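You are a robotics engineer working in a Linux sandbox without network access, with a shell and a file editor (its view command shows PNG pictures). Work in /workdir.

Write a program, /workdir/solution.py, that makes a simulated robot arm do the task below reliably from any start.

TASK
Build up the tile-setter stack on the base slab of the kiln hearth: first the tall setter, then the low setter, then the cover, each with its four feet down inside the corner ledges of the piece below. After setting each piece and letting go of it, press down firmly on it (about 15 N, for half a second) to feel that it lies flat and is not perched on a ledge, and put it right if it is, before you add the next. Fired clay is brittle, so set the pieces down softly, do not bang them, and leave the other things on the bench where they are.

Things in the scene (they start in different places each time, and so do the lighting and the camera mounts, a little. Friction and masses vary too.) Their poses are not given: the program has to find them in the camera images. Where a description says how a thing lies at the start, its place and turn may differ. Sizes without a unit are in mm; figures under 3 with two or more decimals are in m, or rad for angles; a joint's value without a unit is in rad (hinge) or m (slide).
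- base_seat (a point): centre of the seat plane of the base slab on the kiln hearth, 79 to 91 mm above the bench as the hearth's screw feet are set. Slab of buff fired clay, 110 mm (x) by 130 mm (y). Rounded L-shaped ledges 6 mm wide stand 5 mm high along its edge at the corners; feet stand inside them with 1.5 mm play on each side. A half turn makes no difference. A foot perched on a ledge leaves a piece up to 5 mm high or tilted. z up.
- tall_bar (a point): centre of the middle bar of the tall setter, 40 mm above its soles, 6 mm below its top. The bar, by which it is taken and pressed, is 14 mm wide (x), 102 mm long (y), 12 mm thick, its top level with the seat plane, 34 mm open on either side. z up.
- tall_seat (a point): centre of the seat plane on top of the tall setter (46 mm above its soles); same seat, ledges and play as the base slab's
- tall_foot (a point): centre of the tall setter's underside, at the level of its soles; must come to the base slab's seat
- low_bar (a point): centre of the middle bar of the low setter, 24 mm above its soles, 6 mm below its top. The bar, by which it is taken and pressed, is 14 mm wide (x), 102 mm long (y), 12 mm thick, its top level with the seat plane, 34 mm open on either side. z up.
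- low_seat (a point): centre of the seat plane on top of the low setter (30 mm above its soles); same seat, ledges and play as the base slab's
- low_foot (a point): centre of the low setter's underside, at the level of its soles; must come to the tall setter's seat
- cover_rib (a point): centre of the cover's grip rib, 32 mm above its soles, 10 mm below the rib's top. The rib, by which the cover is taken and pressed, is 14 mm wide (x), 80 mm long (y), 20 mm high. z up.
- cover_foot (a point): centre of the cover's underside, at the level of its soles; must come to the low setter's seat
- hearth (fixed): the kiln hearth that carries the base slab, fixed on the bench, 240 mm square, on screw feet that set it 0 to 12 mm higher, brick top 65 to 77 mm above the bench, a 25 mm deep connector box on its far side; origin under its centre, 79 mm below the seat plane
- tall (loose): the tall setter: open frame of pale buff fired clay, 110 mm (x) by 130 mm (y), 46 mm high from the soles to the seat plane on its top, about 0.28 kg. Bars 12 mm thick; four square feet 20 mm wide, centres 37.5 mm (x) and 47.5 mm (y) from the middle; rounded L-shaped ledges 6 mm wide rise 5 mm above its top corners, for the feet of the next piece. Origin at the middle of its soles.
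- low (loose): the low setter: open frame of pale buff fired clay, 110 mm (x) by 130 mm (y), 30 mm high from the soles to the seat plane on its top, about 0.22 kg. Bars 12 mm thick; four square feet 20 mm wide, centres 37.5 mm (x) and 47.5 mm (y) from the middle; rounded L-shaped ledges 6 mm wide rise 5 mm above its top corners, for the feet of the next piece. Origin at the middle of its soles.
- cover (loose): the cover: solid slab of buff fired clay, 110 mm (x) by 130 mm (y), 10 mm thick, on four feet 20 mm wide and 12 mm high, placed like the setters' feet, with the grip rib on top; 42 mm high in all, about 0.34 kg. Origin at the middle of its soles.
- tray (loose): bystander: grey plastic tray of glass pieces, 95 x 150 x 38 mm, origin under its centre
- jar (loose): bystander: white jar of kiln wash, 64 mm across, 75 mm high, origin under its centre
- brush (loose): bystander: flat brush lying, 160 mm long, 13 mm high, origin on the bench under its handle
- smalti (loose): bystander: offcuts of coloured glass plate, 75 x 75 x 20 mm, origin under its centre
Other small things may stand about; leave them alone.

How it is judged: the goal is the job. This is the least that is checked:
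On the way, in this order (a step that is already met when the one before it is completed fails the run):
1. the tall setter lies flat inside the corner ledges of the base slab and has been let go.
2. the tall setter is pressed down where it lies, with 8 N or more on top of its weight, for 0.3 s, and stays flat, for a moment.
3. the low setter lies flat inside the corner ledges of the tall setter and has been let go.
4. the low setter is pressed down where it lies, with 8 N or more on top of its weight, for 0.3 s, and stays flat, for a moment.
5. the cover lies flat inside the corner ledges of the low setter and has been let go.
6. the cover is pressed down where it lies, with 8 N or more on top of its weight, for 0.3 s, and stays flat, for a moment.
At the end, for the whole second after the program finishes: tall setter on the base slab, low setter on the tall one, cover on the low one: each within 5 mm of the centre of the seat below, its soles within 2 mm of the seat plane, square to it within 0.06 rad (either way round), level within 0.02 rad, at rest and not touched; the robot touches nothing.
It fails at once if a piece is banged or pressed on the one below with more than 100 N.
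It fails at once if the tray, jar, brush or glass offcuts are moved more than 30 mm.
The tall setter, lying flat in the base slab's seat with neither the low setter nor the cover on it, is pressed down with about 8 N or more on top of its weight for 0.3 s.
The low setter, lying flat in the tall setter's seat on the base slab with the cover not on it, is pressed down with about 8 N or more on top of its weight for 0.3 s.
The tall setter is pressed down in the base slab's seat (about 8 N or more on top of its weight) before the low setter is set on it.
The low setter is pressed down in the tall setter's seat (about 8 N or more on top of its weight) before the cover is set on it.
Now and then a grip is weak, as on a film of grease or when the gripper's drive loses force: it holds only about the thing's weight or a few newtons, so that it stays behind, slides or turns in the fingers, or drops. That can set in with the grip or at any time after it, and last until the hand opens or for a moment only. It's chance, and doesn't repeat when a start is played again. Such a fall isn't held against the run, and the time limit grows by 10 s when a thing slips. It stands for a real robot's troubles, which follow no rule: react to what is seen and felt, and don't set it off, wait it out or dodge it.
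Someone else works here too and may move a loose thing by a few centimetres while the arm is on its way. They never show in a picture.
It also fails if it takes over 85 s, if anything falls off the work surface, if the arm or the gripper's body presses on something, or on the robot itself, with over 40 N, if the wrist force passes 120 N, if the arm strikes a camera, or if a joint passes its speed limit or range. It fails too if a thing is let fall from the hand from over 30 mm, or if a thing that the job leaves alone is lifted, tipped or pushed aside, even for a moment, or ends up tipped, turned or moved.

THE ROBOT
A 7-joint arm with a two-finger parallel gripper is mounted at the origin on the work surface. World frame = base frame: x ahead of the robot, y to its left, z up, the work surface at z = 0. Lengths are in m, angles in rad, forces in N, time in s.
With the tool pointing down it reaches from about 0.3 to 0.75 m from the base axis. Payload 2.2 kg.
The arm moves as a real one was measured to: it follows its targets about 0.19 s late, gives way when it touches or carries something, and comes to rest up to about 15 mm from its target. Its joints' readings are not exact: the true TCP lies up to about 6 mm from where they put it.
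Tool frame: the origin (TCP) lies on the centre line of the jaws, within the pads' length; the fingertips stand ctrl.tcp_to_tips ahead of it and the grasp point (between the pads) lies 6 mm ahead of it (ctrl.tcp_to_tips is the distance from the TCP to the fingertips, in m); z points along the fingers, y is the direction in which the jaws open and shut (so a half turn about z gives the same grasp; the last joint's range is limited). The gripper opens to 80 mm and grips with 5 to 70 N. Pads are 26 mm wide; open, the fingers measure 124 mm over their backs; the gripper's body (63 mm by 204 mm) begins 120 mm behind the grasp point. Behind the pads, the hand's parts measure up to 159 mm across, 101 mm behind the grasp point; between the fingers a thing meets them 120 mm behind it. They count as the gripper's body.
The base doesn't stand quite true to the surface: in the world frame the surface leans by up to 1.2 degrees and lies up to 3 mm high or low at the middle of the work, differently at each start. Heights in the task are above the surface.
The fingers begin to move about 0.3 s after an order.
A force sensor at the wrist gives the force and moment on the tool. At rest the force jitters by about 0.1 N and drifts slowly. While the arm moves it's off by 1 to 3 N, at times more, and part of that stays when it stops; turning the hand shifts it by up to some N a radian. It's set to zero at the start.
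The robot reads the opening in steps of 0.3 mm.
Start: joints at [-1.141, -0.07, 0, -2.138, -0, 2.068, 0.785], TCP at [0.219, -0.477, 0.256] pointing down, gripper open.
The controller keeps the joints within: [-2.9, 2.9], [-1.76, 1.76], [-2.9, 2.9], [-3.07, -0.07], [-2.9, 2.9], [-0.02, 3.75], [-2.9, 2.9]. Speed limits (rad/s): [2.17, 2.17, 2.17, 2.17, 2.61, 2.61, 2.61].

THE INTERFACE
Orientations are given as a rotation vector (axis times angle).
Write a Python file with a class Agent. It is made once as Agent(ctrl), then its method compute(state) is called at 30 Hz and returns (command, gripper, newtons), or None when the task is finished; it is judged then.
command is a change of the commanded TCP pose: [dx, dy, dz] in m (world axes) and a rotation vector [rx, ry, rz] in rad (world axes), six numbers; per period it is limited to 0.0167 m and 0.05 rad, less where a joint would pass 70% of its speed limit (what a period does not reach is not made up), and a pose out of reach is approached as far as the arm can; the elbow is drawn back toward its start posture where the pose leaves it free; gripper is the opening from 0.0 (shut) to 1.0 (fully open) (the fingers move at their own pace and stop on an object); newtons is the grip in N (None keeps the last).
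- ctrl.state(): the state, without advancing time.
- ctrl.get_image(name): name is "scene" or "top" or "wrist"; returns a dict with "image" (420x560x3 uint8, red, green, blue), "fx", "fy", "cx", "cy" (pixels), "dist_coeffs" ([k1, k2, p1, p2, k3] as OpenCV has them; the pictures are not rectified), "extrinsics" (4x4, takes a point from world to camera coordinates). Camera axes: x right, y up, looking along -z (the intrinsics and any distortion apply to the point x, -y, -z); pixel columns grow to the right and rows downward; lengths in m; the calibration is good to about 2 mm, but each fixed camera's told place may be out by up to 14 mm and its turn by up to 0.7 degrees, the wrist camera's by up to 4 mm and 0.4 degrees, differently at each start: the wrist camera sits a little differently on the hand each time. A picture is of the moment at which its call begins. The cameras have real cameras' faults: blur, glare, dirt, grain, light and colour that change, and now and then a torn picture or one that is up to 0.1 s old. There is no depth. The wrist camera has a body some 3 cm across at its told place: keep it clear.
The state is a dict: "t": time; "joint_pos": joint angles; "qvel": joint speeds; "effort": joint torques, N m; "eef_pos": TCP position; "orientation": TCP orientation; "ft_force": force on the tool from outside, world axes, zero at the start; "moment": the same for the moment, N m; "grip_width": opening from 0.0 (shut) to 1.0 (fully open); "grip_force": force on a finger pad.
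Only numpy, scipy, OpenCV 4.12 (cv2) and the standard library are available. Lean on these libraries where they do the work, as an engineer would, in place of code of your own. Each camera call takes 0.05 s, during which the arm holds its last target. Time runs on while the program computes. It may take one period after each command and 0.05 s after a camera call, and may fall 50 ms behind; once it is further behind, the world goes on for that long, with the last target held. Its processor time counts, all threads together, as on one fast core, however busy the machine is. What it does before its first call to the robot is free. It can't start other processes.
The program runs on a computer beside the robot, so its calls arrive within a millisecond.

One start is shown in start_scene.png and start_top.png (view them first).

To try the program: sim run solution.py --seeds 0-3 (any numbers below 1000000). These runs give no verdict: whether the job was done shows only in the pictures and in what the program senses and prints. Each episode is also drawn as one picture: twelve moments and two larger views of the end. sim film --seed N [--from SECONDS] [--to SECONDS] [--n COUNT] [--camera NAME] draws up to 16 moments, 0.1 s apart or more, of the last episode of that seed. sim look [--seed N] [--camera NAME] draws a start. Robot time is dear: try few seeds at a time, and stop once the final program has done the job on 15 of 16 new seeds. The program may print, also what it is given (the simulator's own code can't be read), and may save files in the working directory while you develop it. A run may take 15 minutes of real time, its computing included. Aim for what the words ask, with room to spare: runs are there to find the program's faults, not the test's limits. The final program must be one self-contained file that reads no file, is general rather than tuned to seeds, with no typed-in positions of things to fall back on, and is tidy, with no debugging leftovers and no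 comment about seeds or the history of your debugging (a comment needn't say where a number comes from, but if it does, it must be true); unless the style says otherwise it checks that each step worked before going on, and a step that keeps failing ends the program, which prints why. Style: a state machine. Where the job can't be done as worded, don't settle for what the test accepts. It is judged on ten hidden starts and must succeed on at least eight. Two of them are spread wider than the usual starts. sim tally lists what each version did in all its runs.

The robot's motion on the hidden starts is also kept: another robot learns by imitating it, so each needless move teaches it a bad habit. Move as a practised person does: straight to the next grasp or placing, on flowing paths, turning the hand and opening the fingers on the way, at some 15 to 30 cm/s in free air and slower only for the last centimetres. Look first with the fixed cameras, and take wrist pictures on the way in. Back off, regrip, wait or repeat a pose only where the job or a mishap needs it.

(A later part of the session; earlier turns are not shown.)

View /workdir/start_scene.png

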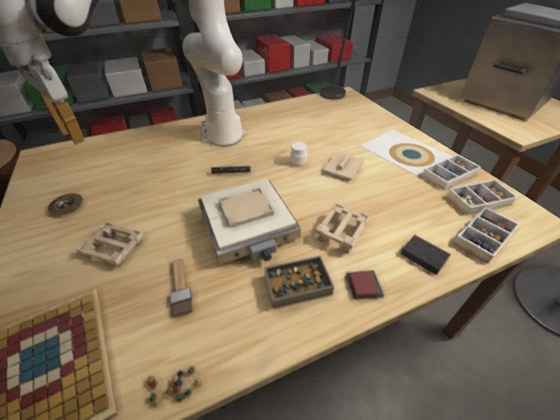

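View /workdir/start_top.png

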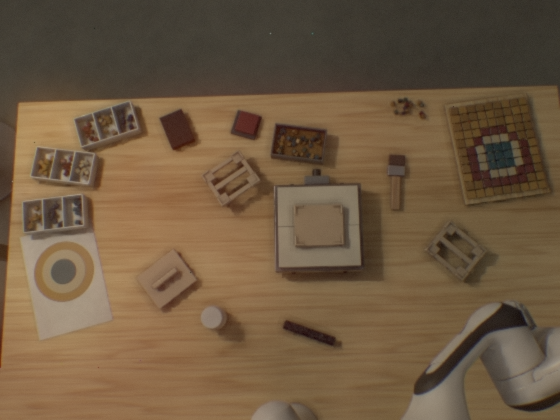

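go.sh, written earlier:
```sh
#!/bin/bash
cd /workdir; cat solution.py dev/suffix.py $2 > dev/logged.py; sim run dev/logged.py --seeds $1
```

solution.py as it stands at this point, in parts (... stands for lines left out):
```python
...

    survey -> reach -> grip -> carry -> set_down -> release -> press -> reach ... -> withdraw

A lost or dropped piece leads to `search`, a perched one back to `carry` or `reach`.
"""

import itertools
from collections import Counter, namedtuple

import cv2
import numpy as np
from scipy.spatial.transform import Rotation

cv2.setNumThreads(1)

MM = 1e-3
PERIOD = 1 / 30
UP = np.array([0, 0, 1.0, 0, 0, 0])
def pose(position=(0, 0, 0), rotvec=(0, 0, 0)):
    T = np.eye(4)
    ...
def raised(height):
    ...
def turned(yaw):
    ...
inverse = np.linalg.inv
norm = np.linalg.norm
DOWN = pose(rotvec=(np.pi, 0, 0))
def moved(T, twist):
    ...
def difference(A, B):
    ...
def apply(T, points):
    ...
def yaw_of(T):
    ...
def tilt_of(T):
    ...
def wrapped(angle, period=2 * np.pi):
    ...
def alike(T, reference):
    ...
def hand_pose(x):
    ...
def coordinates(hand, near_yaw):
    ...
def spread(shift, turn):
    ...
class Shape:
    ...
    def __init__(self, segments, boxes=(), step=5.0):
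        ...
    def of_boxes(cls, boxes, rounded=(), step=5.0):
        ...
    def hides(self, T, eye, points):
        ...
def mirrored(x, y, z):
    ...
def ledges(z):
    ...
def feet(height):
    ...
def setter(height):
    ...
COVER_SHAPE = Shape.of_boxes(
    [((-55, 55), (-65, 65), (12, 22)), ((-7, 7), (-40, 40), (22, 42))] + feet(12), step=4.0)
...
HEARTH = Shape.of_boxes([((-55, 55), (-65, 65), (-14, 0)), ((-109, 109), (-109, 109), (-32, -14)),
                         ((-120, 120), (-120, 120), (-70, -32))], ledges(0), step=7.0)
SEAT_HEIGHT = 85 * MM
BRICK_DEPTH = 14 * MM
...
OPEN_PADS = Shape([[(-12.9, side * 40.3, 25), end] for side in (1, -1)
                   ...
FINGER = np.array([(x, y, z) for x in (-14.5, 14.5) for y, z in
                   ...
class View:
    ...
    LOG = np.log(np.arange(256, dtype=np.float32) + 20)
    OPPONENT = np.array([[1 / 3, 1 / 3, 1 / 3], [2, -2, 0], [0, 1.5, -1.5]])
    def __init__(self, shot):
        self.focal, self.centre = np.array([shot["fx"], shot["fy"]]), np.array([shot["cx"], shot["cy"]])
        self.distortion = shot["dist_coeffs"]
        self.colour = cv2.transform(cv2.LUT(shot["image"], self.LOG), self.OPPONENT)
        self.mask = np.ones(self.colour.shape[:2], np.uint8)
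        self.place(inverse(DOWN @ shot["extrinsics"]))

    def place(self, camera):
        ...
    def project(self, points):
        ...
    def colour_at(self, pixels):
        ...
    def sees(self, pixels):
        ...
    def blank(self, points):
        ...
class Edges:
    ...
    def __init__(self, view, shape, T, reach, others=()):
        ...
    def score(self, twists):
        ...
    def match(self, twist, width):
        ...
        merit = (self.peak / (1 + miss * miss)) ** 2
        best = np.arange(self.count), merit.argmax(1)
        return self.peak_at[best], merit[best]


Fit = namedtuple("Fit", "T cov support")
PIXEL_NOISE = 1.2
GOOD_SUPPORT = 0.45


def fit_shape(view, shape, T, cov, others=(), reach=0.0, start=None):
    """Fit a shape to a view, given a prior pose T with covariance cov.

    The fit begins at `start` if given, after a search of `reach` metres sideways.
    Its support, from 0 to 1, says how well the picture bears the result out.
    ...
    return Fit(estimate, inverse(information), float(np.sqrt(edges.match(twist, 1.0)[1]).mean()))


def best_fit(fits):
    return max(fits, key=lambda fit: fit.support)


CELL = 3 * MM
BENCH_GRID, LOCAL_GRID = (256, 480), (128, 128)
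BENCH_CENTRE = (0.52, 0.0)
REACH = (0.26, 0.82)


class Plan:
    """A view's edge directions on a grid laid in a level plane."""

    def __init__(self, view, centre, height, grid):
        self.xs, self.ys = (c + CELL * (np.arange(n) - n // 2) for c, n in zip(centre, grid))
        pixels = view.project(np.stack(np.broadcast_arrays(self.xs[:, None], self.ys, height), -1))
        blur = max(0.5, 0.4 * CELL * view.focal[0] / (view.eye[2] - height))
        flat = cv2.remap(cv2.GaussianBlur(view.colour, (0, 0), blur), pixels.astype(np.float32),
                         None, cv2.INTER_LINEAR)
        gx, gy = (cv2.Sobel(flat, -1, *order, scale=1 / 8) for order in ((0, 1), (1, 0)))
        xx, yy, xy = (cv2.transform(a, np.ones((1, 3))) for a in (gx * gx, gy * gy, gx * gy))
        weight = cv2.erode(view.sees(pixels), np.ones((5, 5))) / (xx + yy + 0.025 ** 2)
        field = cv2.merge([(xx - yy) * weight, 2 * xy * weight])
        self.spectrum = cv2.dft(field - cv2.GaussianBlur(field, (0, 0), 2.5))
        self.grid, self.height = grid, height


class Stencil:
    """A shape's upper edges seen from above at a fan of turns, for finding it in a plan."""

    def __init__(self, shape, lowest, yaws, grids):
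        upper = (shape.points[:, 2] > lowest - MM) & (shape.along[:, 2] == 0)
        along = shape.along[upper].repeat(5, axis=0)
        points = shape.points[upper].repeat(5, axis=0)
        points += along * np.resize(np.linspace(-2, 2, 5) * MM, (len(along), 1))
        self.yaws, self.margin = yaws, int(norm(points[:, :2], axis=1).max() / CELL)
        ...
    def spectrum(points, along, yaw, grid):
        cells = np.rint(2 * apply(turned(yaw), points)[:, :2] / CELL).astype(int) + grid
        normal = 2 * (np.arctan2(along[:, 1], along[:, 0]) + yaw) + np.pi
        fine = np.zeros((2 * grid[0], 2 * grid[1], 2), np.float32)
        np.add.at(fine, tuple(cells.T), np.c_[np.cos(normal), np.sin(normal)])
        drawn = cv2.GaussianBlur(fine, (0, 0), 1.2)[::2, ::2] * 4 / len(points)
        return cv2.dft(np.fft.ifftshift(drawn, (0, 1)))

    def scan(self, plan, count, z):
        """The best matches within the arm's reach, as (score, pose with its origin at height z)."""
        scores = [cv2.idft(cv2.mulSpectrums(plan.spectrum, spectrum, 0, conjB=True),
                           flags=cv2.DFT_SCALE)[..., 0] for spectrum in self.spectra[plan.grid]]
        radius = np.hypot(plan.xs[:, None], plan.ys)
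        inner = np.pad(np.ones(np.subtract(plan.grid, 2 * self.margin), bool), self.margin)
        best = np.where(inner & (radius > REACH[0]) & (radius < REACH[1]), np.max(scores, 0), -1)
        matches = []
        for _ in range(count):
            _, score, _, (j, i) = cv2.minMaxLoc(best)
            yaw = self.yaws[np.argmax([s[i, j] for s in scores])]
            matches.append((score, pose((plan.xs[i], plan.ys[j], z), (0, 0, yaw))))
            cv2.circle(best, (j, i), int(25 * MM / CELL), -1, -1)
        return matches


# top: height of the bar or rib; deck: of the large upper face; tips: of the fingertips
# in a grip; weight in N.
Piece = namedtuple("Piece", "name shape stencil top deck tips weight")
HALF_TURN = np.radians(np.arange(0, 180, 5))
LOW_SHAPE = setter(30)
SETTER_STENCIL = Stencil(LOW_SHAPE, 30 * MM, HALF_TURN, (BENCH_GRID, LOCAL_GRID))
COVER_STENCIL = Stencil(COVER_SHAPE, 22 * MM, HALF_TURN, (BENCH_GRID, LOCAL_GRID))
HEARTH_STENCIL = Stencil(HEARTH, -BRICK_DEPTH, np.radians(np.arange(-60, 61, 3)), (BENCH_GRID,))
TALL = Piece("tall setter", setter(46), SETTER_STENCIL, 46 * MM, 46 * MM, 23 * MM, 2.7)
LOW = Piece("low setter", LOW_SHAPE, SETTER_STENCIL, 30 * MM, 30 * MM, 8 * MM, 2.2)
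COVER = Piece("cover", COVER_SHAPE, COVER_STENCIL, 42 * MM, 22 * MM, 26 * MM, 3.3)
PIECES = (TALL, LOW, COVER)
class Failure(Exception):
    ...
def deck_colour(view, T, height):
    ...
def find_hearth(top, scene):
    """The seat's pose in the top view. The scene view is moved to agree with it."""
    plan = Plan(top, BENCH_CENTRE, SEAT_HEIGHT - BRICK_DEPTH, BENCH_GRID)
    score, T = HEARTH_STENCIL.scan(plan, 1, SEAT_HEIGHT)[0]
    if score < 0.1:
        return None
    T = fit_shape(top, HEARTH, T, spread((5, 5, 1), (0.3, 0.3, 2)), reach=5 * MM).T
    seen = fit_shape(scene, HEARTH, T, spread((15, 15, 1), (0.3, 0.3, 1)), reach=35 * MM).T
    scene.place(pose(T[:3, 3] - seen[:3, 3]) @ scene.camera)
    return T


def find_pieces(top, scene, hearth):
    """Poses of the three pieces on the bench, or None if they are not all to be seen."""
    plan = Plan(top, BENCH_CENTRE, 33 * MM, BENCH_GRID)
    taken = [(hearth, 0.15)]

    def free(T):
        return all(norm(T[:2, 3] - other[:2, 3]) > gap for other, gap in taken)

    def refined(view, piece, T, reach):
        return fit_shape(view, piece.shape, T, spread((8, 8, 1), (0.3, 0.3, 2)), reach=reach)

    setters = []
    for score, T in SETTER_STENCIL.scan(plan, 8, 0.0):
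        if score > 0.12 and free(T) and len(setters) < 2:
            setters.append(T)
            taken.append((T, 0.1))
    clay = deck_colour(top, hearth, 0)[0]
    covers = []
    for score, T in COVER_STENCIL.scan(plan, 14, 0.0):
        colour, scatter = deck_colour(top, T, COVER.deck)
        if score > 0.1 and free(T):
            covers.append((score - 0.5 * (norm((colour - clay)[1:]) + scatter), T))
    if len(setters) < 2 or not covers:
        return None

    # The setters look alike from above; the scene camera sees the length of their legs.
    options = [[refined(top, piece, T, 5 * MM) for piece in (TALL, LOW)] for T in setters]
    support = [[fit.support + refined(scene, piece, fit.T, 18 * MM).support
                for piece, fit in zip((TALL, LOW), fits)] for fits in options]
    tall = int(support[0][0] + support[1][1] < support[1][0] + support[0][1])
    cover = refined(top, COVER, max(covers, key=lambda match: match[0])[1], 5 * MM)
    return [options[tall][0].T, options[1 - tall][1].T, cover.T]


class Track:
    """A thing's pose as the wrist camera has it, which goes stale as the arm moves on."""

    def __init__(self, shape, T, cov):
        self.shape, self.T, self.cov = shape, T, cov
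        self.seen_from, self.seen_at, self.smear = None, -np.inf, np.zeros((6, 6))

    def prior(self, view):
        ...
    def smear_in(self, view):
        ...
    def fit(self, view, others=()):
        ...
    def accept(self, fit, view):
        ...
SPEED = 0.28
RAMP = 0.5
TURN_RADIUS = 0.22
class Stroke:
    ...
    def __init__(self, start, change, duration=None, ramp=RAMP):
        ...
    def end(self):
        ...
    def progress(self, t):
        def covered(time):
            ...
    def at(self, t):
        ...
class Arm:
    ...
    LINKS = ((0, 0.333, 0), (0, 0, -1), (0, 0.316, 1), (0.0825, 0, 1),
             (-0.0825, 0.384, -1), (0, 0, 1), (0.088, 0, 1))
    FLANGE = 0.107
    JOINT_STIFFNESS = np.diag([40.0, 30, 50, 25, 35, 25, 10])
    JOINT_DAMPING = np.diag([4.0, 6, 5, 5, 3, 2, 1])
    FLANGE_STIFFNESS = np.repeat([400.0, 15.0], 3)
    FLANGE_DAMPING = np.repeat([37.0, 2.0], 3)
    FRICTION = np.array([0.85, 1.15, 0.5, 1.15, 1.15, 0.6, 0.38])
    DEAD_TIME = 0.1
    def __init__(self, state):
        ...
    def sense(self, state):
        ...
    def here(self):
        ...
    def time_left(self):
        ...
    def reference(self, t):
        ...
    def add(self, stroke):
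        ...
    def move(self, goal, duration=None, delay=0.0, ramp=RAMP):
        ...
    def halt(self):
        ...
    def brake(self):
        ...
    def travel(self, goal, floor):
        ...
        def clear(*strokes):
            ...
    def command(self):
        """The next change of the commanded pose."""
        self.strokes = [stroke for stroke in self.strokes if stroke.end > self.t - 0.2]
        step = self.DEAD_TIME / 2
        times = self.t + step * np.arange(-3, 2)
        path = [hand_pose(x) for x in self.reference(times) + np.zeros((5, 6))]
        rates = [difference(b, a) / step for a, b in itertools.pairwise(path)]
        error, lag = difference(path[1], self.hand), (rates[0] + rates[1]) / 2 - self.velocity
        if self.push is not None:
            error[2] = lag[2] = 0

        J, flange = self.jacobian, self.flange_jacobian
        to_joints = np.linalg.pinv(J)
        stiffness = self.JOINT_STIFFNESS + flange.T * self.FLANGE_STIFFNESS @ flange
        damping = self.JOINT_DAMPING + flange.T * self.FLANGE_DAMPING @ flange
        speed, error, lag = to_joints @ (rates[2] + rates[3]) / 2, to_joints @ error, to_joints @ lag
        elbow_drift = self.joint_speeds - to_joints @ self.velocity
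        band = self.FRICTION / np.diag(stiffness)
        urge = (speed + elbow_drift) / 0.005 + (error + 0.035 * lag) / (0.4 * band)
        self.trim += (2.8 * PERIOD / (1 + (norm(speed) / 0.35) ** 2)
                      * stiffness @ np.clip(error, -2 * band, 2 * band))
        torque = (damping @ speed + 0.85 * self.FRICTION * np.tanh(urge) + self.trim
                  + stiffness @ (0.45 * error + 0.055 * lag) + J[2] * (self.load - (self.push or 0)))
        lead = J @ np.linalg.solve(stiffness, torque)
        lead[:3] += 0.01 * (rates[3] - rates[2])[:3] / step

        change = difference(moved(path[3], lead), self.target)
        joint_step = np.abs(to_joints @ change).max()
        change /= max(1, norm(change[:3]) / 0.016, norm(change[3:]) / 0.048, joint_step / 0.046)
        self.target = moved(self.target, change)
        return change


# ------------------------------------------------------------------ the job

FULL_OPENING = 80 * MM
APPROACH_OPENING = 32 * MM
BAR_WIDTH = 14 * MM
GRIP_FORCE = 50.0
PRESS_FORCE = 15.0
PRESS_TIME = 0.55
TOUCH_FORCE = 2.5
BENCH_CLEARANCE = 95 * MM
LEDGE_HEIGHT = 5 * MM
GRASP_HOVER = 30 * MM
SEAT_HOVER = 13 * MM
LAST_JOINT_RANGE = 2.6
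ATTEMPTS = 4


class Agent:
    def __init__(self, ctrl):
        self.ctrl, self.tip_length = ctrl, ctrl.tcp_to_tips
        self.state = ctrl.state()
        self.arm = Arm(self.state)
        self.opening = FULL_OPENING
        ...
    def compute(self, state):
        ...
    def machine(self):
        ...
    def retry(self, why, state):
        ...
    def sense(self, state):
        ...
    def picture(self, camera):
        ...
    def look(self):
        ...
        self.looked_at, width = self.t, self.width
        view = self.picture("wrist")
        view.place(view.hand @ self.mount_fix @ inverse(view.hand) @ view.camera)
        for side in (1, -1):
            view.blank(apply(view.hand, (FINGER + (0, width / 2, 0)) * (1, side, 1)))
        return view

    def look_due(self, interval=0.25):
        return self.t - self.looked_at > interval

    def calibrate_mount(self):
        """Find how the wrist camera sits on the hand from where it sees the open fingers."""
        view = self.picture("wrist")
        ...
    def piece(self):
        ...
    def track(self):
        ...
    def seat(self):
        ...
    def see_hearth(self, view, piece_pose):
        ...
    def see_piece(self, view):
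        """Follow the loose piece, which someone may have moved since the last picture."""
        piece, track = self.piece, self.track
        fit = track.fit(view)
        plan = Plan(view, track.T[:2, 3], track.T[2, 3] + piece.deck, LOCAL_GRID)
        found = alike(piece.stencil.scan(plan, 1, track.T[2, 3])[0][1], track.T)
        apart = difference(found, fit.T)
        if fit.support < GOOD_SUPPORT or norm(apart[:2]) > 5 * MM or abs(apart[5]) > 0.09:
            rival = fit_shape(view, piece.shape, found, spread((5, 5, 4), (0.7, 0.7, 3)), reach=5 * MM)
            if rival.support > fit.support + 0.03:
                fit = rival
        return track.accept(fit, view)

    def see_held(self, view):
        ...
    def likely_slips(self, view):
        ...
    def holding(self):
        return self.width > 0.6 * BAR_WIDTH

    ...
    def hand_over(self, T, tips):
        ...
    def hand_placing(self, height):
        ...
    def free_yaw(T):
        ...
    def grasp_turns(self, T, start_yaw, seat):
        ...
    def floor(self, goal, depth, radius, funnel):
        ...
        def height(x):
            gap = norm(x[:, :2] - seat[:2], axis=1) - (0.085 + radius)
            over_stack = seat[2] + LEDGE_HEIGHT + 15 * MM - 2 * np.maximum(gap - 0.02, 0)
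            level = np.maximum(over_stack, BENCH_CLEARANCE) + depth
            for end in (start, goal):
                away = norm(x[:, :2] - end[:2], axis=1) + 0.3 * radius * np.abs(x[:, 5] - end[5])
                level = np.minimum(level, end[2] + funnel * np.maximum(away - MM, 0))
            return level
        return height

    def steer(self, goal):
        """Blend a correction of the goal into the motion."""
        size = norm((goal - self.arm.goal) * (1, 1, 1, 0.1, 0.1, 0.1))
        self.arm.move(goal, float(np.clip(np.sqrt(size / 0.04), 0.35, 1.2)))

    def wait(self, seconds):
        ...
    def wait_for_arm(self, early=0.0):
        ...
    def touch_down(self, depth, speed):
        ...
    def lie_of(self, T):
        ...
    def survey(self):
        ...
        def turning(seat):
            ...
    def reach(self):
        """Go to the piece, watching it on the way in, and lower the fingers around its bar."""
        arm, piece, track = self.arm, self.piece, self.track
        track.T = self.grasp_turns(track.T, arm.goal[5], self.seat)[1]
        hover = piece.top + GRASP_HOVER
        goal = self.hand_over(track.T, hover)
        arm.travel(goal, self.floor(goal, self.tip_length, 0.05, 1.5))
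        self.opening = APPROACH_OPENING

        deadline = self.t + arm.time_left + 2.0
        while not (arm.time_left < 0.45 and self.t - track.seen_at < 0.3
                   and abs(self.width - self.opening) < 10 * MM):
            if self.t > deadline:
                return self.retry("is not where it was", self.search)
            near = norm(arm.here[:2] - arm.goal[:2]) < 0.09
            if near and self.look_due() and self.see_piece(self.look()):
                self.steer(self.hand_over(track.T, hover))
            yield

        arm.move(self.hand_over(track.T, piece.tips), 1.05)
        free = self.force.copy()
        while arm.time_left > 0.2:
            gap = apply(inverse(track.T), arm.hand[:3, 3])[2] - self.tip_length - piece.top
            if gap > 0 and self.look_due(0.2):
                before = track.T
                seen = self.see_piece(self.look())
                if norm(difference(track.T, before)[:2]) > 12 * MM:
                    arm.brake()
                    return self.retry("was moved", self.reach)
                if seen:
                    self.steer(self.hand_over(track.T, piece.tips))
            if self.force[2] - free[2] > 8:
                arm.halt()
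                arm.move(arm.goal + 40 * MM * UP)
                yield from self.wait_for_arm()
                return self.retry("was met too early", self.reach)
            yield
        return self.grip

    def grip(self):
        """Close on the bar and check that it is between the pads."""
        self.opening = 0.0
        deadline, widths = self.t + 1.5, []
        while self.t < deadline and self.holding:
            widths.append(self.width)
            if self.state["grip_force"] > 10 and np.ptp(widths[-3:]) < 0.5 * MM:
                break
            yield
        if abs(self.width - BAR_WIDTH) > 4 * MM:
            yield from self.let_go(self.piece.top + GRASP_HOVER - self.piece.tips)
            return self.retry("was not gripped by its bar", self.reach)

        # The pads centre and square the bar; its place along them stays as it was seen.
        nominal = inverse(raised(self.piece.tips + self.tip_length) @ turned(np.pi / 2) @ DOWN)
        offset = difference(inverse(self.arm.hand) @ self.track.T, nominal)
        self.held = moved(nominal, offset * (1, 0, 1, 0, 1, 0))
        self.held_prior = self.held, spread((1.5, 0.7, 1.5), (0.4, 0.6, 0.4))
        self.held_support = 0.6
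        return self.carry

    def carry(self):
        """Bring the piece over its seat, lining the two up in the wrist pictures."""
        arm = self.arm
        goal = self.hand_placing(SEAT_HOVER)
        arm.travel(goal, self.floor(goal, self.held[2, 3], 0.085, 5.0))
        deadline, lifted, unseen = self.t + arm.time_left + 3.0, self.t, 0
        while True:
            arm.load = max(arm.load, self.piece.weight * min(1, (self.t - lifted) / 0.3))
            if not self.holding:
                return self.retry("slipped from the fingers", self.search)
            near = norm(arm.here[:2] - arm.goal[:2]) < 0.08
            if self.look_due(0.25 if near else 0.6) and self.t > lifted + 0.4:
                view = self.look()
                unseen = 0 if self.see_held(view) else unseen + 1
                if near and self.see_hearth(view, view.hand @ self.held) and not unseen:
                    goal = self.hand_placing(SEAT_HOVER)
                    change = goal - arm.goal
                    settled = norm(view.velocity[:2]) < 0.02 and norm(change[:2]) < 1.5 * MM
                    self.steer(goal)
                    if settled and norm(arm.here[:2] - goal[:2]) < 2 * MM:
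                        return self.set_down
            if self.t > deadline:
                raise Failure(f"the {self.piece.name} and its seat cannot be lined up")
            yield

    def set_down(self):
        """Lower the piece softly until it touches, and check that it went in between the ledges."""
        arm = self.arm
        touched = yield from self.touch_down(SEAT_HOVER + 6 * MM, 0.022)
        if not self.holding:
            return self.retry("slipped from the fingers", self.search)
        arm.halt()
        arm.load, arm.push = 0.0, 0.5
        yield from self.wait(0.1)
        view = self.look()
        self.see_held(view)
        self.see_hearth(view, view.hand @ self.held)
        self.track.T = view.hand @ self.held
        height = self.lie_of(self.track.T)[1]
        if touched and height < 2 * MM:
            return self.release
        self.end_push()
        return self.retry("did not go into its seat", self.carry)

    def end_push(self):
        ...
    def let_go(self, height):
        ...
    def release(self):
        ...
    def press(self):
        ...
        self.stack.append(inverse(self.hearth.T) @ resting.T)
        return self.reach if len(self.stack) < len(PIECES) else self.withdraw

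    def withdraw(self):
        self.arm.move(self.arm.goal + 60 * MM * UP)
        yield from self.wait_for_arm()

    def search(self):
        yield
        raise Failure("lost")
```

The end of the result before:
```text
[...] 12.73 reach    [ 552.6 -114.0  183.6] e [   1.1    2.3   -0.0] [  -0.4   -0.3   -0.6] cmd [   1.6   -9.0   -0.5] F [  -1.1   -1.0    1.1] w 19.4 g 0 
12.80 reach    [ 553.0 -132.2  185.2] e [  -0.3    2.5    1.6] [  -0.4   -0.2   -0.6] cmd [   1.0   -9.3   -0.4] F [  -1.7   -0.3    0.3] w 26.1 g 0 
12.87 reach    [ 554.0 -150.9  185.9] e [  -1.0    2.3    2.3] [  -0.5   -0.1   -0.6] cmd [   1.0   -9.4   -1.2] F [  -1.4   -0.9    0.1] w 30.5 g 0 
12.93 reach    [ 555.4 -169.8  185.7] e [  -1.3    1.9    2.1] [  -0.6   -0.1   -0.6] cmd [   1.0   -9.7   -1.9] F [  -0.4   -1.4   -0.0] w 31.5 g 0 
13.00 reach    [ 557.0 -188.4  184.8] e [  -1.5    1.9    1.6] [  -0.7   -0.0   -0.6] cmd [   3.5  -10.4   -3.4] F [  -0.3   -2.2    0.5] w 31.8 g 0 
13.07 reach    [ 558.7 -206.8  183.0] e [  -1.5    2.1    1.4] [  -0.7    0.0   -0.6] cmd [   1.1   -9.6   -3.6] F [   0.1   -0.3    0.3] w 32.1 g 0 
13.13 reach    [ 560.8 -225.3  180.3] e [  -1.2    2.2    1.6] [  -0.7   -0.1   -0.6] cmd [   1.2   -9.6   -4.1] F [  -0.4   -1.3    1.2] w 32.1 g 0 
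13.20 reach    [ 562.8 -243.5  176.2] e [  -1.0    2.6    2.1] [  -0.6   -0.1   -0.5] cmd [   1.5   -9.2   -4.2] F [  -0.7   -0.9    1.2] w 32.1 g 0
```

```bash
cd /workdir; python3 - <<'E'
s=open('solution.py').read()
def rep(a,b,n=1):
    global s
    assert s.count(a)==n,(a,s.count(a)); s=s.replace(a,b)
def between(a,b,new):
    global s
    i=s.index(a);j=s.index(b,i) if b else len(s); s=s[:i]+new+s[j:]

between('CELL = 3 * MM','class Stencil','''CELL = 3 * MM
BENCH_GRID, LOCAL_GRID = (256, 480), (128, 128)
BENCH_CENTRE = pose((0.52, 0, 0))
REACH = (0.26, 0.82)


class Plan:
    """A view's edge directions on a grid laid in the xy plane of a pose."""

    def __init__(self, view, plane, grid):
        self.plane, self.grid = plane, grid
        self.xs, self.ys = (CELL * (np.arange(n) - n // 2) for n in grid)
        points = apply(plane, np.stack(np.broadcast_arrays(self.xs[:, None], self.ys, 0.0), -1))
        radius = np.hypot(points[..., 0], points[..., 1])
        self.reachable = (radius > REACH[0]) & (radius < REACH[1])
        pixels = view.project(points)
        blur = max(0.5, 0.4 * CELL * view.focal[0] / norm(view.eye - plane[:3, 3]))
        flat = cv2.remap(view.blurred(round(blur, 1)), pixels.astype(np.float32), None, cv2.INTER_LINEAR)
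        gx, gy = (cv2.Sobel(flat, -1, *order, scale=1 / 8) for order in ((0, 1), (1, 0)))
        xx, yy, xy = (cv2.transform(a, np.ones((1, 3))) for a in (gx * gx, gy * gy, gx * gy))
        weight = cv2.erode(view.sees(pixels), np.ones((5, 5))) / (xx + yy + 0.025 ** 2)
        field = cv2.merge([(xx - yy) * weight, 2 * xy * weight])
        self.spectrum = cv2.dft(field - cv2.GaussianBlur(field, (0, 0), 2.5))


''')
between('    def scan(self, plan','# top: height','''    def scan(self, plan, count, depth):
        """The best matches within reach, as (score, pose with its origin `depth` below the plan)."""
        scores = [cv2.idft(cv2.mulSpectrums(plan.spectrum, spectrum, 0, conjB=True),
                           flags=cv2.DFT_SCALE)[..., 0] for spectrum in self.spectra[plan.grid]]
        inner = np.pad(np.ones(np.subtract(plan.grid, 2 * self.margin), bool), self.margin)
        best = np.where(inner & plan.reachable, np.max(scores, 0), -1)
        matches = []
        for _ in range(count):
            _, score, _, (j, i) = cv2.minMaxLoc(best)
            yaw = self.yaws[np.argmax([s[i, j] for s in scores])]
            matches.append((score, plan.plane @ pose((plan.xs[i], plan.ys[j], -depth), (0, 0, yaw))))
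            cv2.circle(best, (j, i), int(25 * MM / CELL), -1, -1)
        return matches


''')
rep("        self.place(inverse(DOWN @ shot[\"extrinsics\"]))\n","        self.blurred = cache(partial(cv2.GaussianBlur, self.colour, (0, 0)))\n        self.place(inverse(DOWN @ shot[\"extrinsics\"]))\n")
rep("from collections import Counter, namedtuple\n","from collections import Counter, namedtuple\nfrom functools import cache, partial\n")
rep("Plan(top, BENCH_CENTRE, SEAT_HEIGHT - BRICK_DEPTH, BENCH_GRID)","Plan(top, BENCH_CENTRE @ raised(SEAT_HEIGHT - BRICK_DEPTH), BENCH_GRID)")
rep("scan(plan, 1, SEAT_HEIGHT)","scan(plan, 1, -BRICK_DEPTH)")
rep("    plan = Plan(top, BENCH_CENTRE, 33 * MM, BENCH_GRID)\n","    mean_deck = np.mean([piece.deck for piece in PIECES])\n    plan = Plan(top, BENCH_CENTRE @ raised(mean_deck), BENCH_GRID)\n")
rep("scan(plan, 8, 0.0)","scan(plan, 8, mean_deck)");rep("scan(plan, 14, 0.0)","scan(plan, 14, mean_deck)")
rep('''        plan = Plan(view, track.T[:2, 3], track.T[2, 3] + piece.deck, LOCAL_GRID)
        found = alike(piece.stencil.scan(plan, 1, track.T[2, 3])[0][1], track.T)
''','''        plan = Plan(view, track.T @ raised(piece.deck), LOCAL_GRID)
        found = alike(piece.stencil.scan(plan, 1, piece.deck)[0][1], track.T)
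''')
rep('''class Track:''','''def find_fallen(view, piece, centre, seat_height, others):
    """The best fit of a piece that lies anyhow near `centre`, but not where the others are."""
    def plausible(T):
        deck = apply(T, np.array([0, 0, piece.deck]))
        lowest = apply(T, piece.shape.points)[:, 2].min()
        return -15 * MM < lowest < seat_height + 20 * MM and all(
            norm(deck - apply(place, np.array([0, 0, other.deck]))) > 18 * MM for other, place in others)

    best = Fit(None, None, 0.0)
    for tilts in ((0,), (12, 24), (36, 48)):
        matches = []
        for tilt in np.radians(tilts):
            count = max(1, round(18 * np.sin(tilt) ** 0.8))
            for bearing, z in itertools.product(np.arange(count) * 2 * np.pi / count,
                                                np.arange(0, seat_height + 0.03, 0.025 if tilt else 0.012)):
                plane = pose((*centre, z + piece.deck), tilt * np.array([np.cos(bearing), np.sin(bearing), 0]))
                matches += piece.stencil.scan(Plan(view, plane, LOCAL_GRID), 2, piece.deck)
        ranked = (T for _, T in sorted(matches, key=lambda match: -match[0]) if plausible(T))
        for T in itertools.islice(ranked, 8):
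            for reach in (5 * MM, 0, 0):
                fit = fit_shape(view, piece.shape, T, spread((8, 8, 12), (6, 6, 3)), reach=reach)
                T = fit.T
            if plausible(T):
                best = best_fit([best, fit])
        if best.support > SURE_SUPPORT:
            break
    return best


class Track:''')
rep("GOOD_SUPPORT = 0.45\n","GOOD_SUPPORT, SURE_SUPPORT = 0.45, 0.62\n")
rep("urge = (speed + elbow_drift) / 0.005 +","urge = (speed + elbow_drift) / (0.005 + 0.1 * norm(speed)) +")

rep('''    def look_due(''','''    def look_at_seat(self):
        """A wrist picture without the stack's front face, whose edges mimic those of a piece above."""
        view = self.look()
        top = apply(inverse(self.hearth.T), self.seat[:3, 3])[2] + LEDGE_HEIGHT
        face = list(itertools.product((-55 * MM, 55 * MM), (62 * MM, 68 * MM), (-BRICK_DEPTH, top)))
        view.blank(apply(self.hearth.T, np.array(face)))
        return view

    def look_due(''')
between("    def steer(","    def wait(",'''    def steer(self, goal, finish=0.0):
        """Blend a correction of the goal into the motion, spread over the time until `finish`."""
        size = norm((goal - self.arm.goal) * (1, 1, 1, 0.1, 0.1, 0.1))
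        self.arm.move(goal, max(0.35, finish - self.t, min(np.sqrt(size / 0.05), 1.2)))

''')
between("        deadline = self.t + arm.time_left + 2.0\n        while not (arm","        arm.move(self.hand_over(track.T, piece.tips), 1.05)",'''        arrival = self.t + arm.time_left
        while not (self.t > arrival - 0.6 and self.t - track.seen_at < 0.3
                   and norm(arm.reference(self.t + 0.4)[:2] - arm.goal[:2]) < 3 * MM
                   and abs(self.width - self.opening) < 10 * MM):
            if self.t > arrival + 2.0:
                return self.retry("is not where it was", self.search)
            near = norm(arm.here[:2] - arm.goal[:2]) < 0.13
            if near and self.look_due() and self.see_piece(self.look()):
                self.steer(self.hand_over(track.T, hover), arrival - 0.35)
            yield

''')
rep("abs(self.width - BAR_WIDTH) > 4 * MM","not self.holding or self.width > BAR_WIDTH + 3 * MM")
rep("GRIP_FORCE = 50.0","GRIP_FORCE = 45.0")
rep("return self.width > 0.6 * BAR_WIDTH","return self.width > BAR_WIDTH / 2")
between("        deadline, lifted, unseen","    def set_down",'''        lifted, arrival = self.t, self.t + arm.time_left
        while True:
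            arm.load = max(arm.load, self.piece.weight * min(1, (self.t - lifted) / 0.3))
            if not self.holding:
                return self.retry("slipped from the fingers", self.search)
            near = norm(arm.here[:2] - arm.goal[:2]) < 0.09
            if self.look_due(0.22 if near else 0.5) and self.t > lifted + 0.4:
                view = self.look_at_seat()
                piece_seen = self.see_held(view)
                seat_seen = near and self.see_hearth(view, view.hand @ self.held)
                goal = self.hand_placing(SEAT_HOVER)
                settled = (norm(view.velocity[:2]) < 0.05 and self.t > arrival - 0.35
                           and norm((goal - arm.goal)[:2]) < 1.5 * MM and norm((goal - arm.here)[:2]) < 3 * MM)
                self.steer(goal, min(arrival - 0.35, self.t + 0.8))
                if settled and seat_seen and (piece_seen or self.t > arrival + 0.8):
                    return self.set_down
            if self.t > arrival + 4.0:
                raise Failure(f"the {self.piece.name} and its seat cannot be lined up")
            yield

''')
rep('''        view = self.look()
        self.see_held(view)''','''        view = self.look_at_seat()
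        self.see_held(view)''')
rep('''        view = self.look()
        self.see_hearth(view, self.seat)
''','''        view = self.look_at_seat()
        self.hearth.cov = self.hearth.cov + FLEX
        self.see_hearth(view, self.seat)
        self.hearth.cov = self.hearth.cov + FLEX
''')
rep("ATTEMPTS = 4\n","ATTEMPTS = 4\nFLEX = spread(1.0, 0.1)\n")
rep("            level = np.maximum(over_stack, BENCH_CLEARANCE) + depth\n","            level = np.maximum(over_stack, BENCH_CLEARANCE) + depth\n            level += radius * norm(x[:, 3:5] - goal[3:5], axis=1)\n")
between("    def search(",None,'''    def search(self):
        """Look for a piece that has fallen or gone, first from where the hand is, then from higher."""
        arm, piece, level = self.arm, self.piece, len(self.stack)
        arm.push, arm.load, self.opening = None, 0.0, APPROACH_OPENING
        centre = arm.here[:2]
        arm.brake()
        others = [(other, self.hearth.T @ T) for other, T in zip(PIECES, self.stack)]
        others += [(other, track.T) for other, track in zip(PIECES[level + 1:], self.tracks[level + 1:])]
        near_stack = norm(centre - self.seat[:2, 3]) < 0.25
        highest = self.seat[2, 3] if near_stack else 30 * MM
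        for height in (0.14, 0.24):
            arm.move(np.r_[centre, max(arm.goal[2], highest + height), 0, 0, arm.goal[5]])
            yield from self.wait_for_arm()
            view = self.look()
            fit = find_fallen(view, piece, centre, highest, others)
            self.sense(self.ctrl.state())
            if self.track.accept(fit, view):
                return self.reach
        raise Failure(f"the {piece.name} cannot be found")
''')
open('solution.py','w').write(s)
E
dev/go.sh 1-4
```

```text
seed 1: ran (30.84 s, 0.29 s of it while the program computed)
  peaks (forces smoothed over 0.04 s; joint_speed as a share of its limit): {'wrist_N': 14.52, 'joint_speed': 0.57}
  printed:
    10.4 s: the tall setter is pressed and lies flat.
    19.9 s: the low setter is pressed and lies flat.
    28.8 s: the cover is pressed and lies flat.
    log 33458
seed 2: ran (18.97 s, 0.3 s of it while the program computed)
  peaks (forces smoothed over 0.04 s; joint_speed as a share of its limit): {'wrist_N': 4.83, 'joint_speed': 0.57}; upsets: ['tall was moved 19 mm at 3.5 s']
  printed:
    9.8 s: the tall setter did not go into its seat; trying again.
    12.4 s: the tall setter did not go into its seat; trying again.
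    15.0 s: the tall setter did not go into its seat; trying again.
    Stopped at 17.6 s: the tall setter did not go into its seat, 4 times.
    log 37168
seed 3: ran (19.51 s, 0.28 s of it while the program computed)
  peaks (forces smoothed over 0.04 s; joint_speed as a share of its limit): {'wrist_N': 4.8, 'joint_speed': 0.57}; upsets: ['tall was moved 25 mm at 2.9 s']
  printed:
    10.3 s: the tall setter did not go into its seat; trying again.
    12.9 s: the tall setter did not go into its seat; trying again.
    15.5 s: the tall setter did not go into its seat; trying again.
    Stopped at 18.1 s: the tall setter did not go into its seat, 4 times.
    log 91198
seed 4: ran (11.39 s, 0.31 s of it while the program computed)
  peaks (forces smoothed over 0.04 s; joint_speed as a share of its limit): {'wrist_N': 15.35, 'joint_speed': 0.4}
  printed:
    7.3 s: the tall setter did not go into its seat; trying again.
    8.2 s: the tall setter did not go into its seat; trying again.
    9.1 s: the tall setter did not go into its seat; trying again.
    Stopped at 10.1 s: the tall setter did not go into its seat, 4 times.
    log 67677
seed 1 drawn, picture: /workdir/pics/film_23_1.png
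seed 2 drawn, picture: /workdir/pics/film_23_2.png
seed 3 drawn, picture: /workdir/pics/film_23_3.png
seed 4 drawn, picture: /workdir/pics/film_23_4.png
4 run
```

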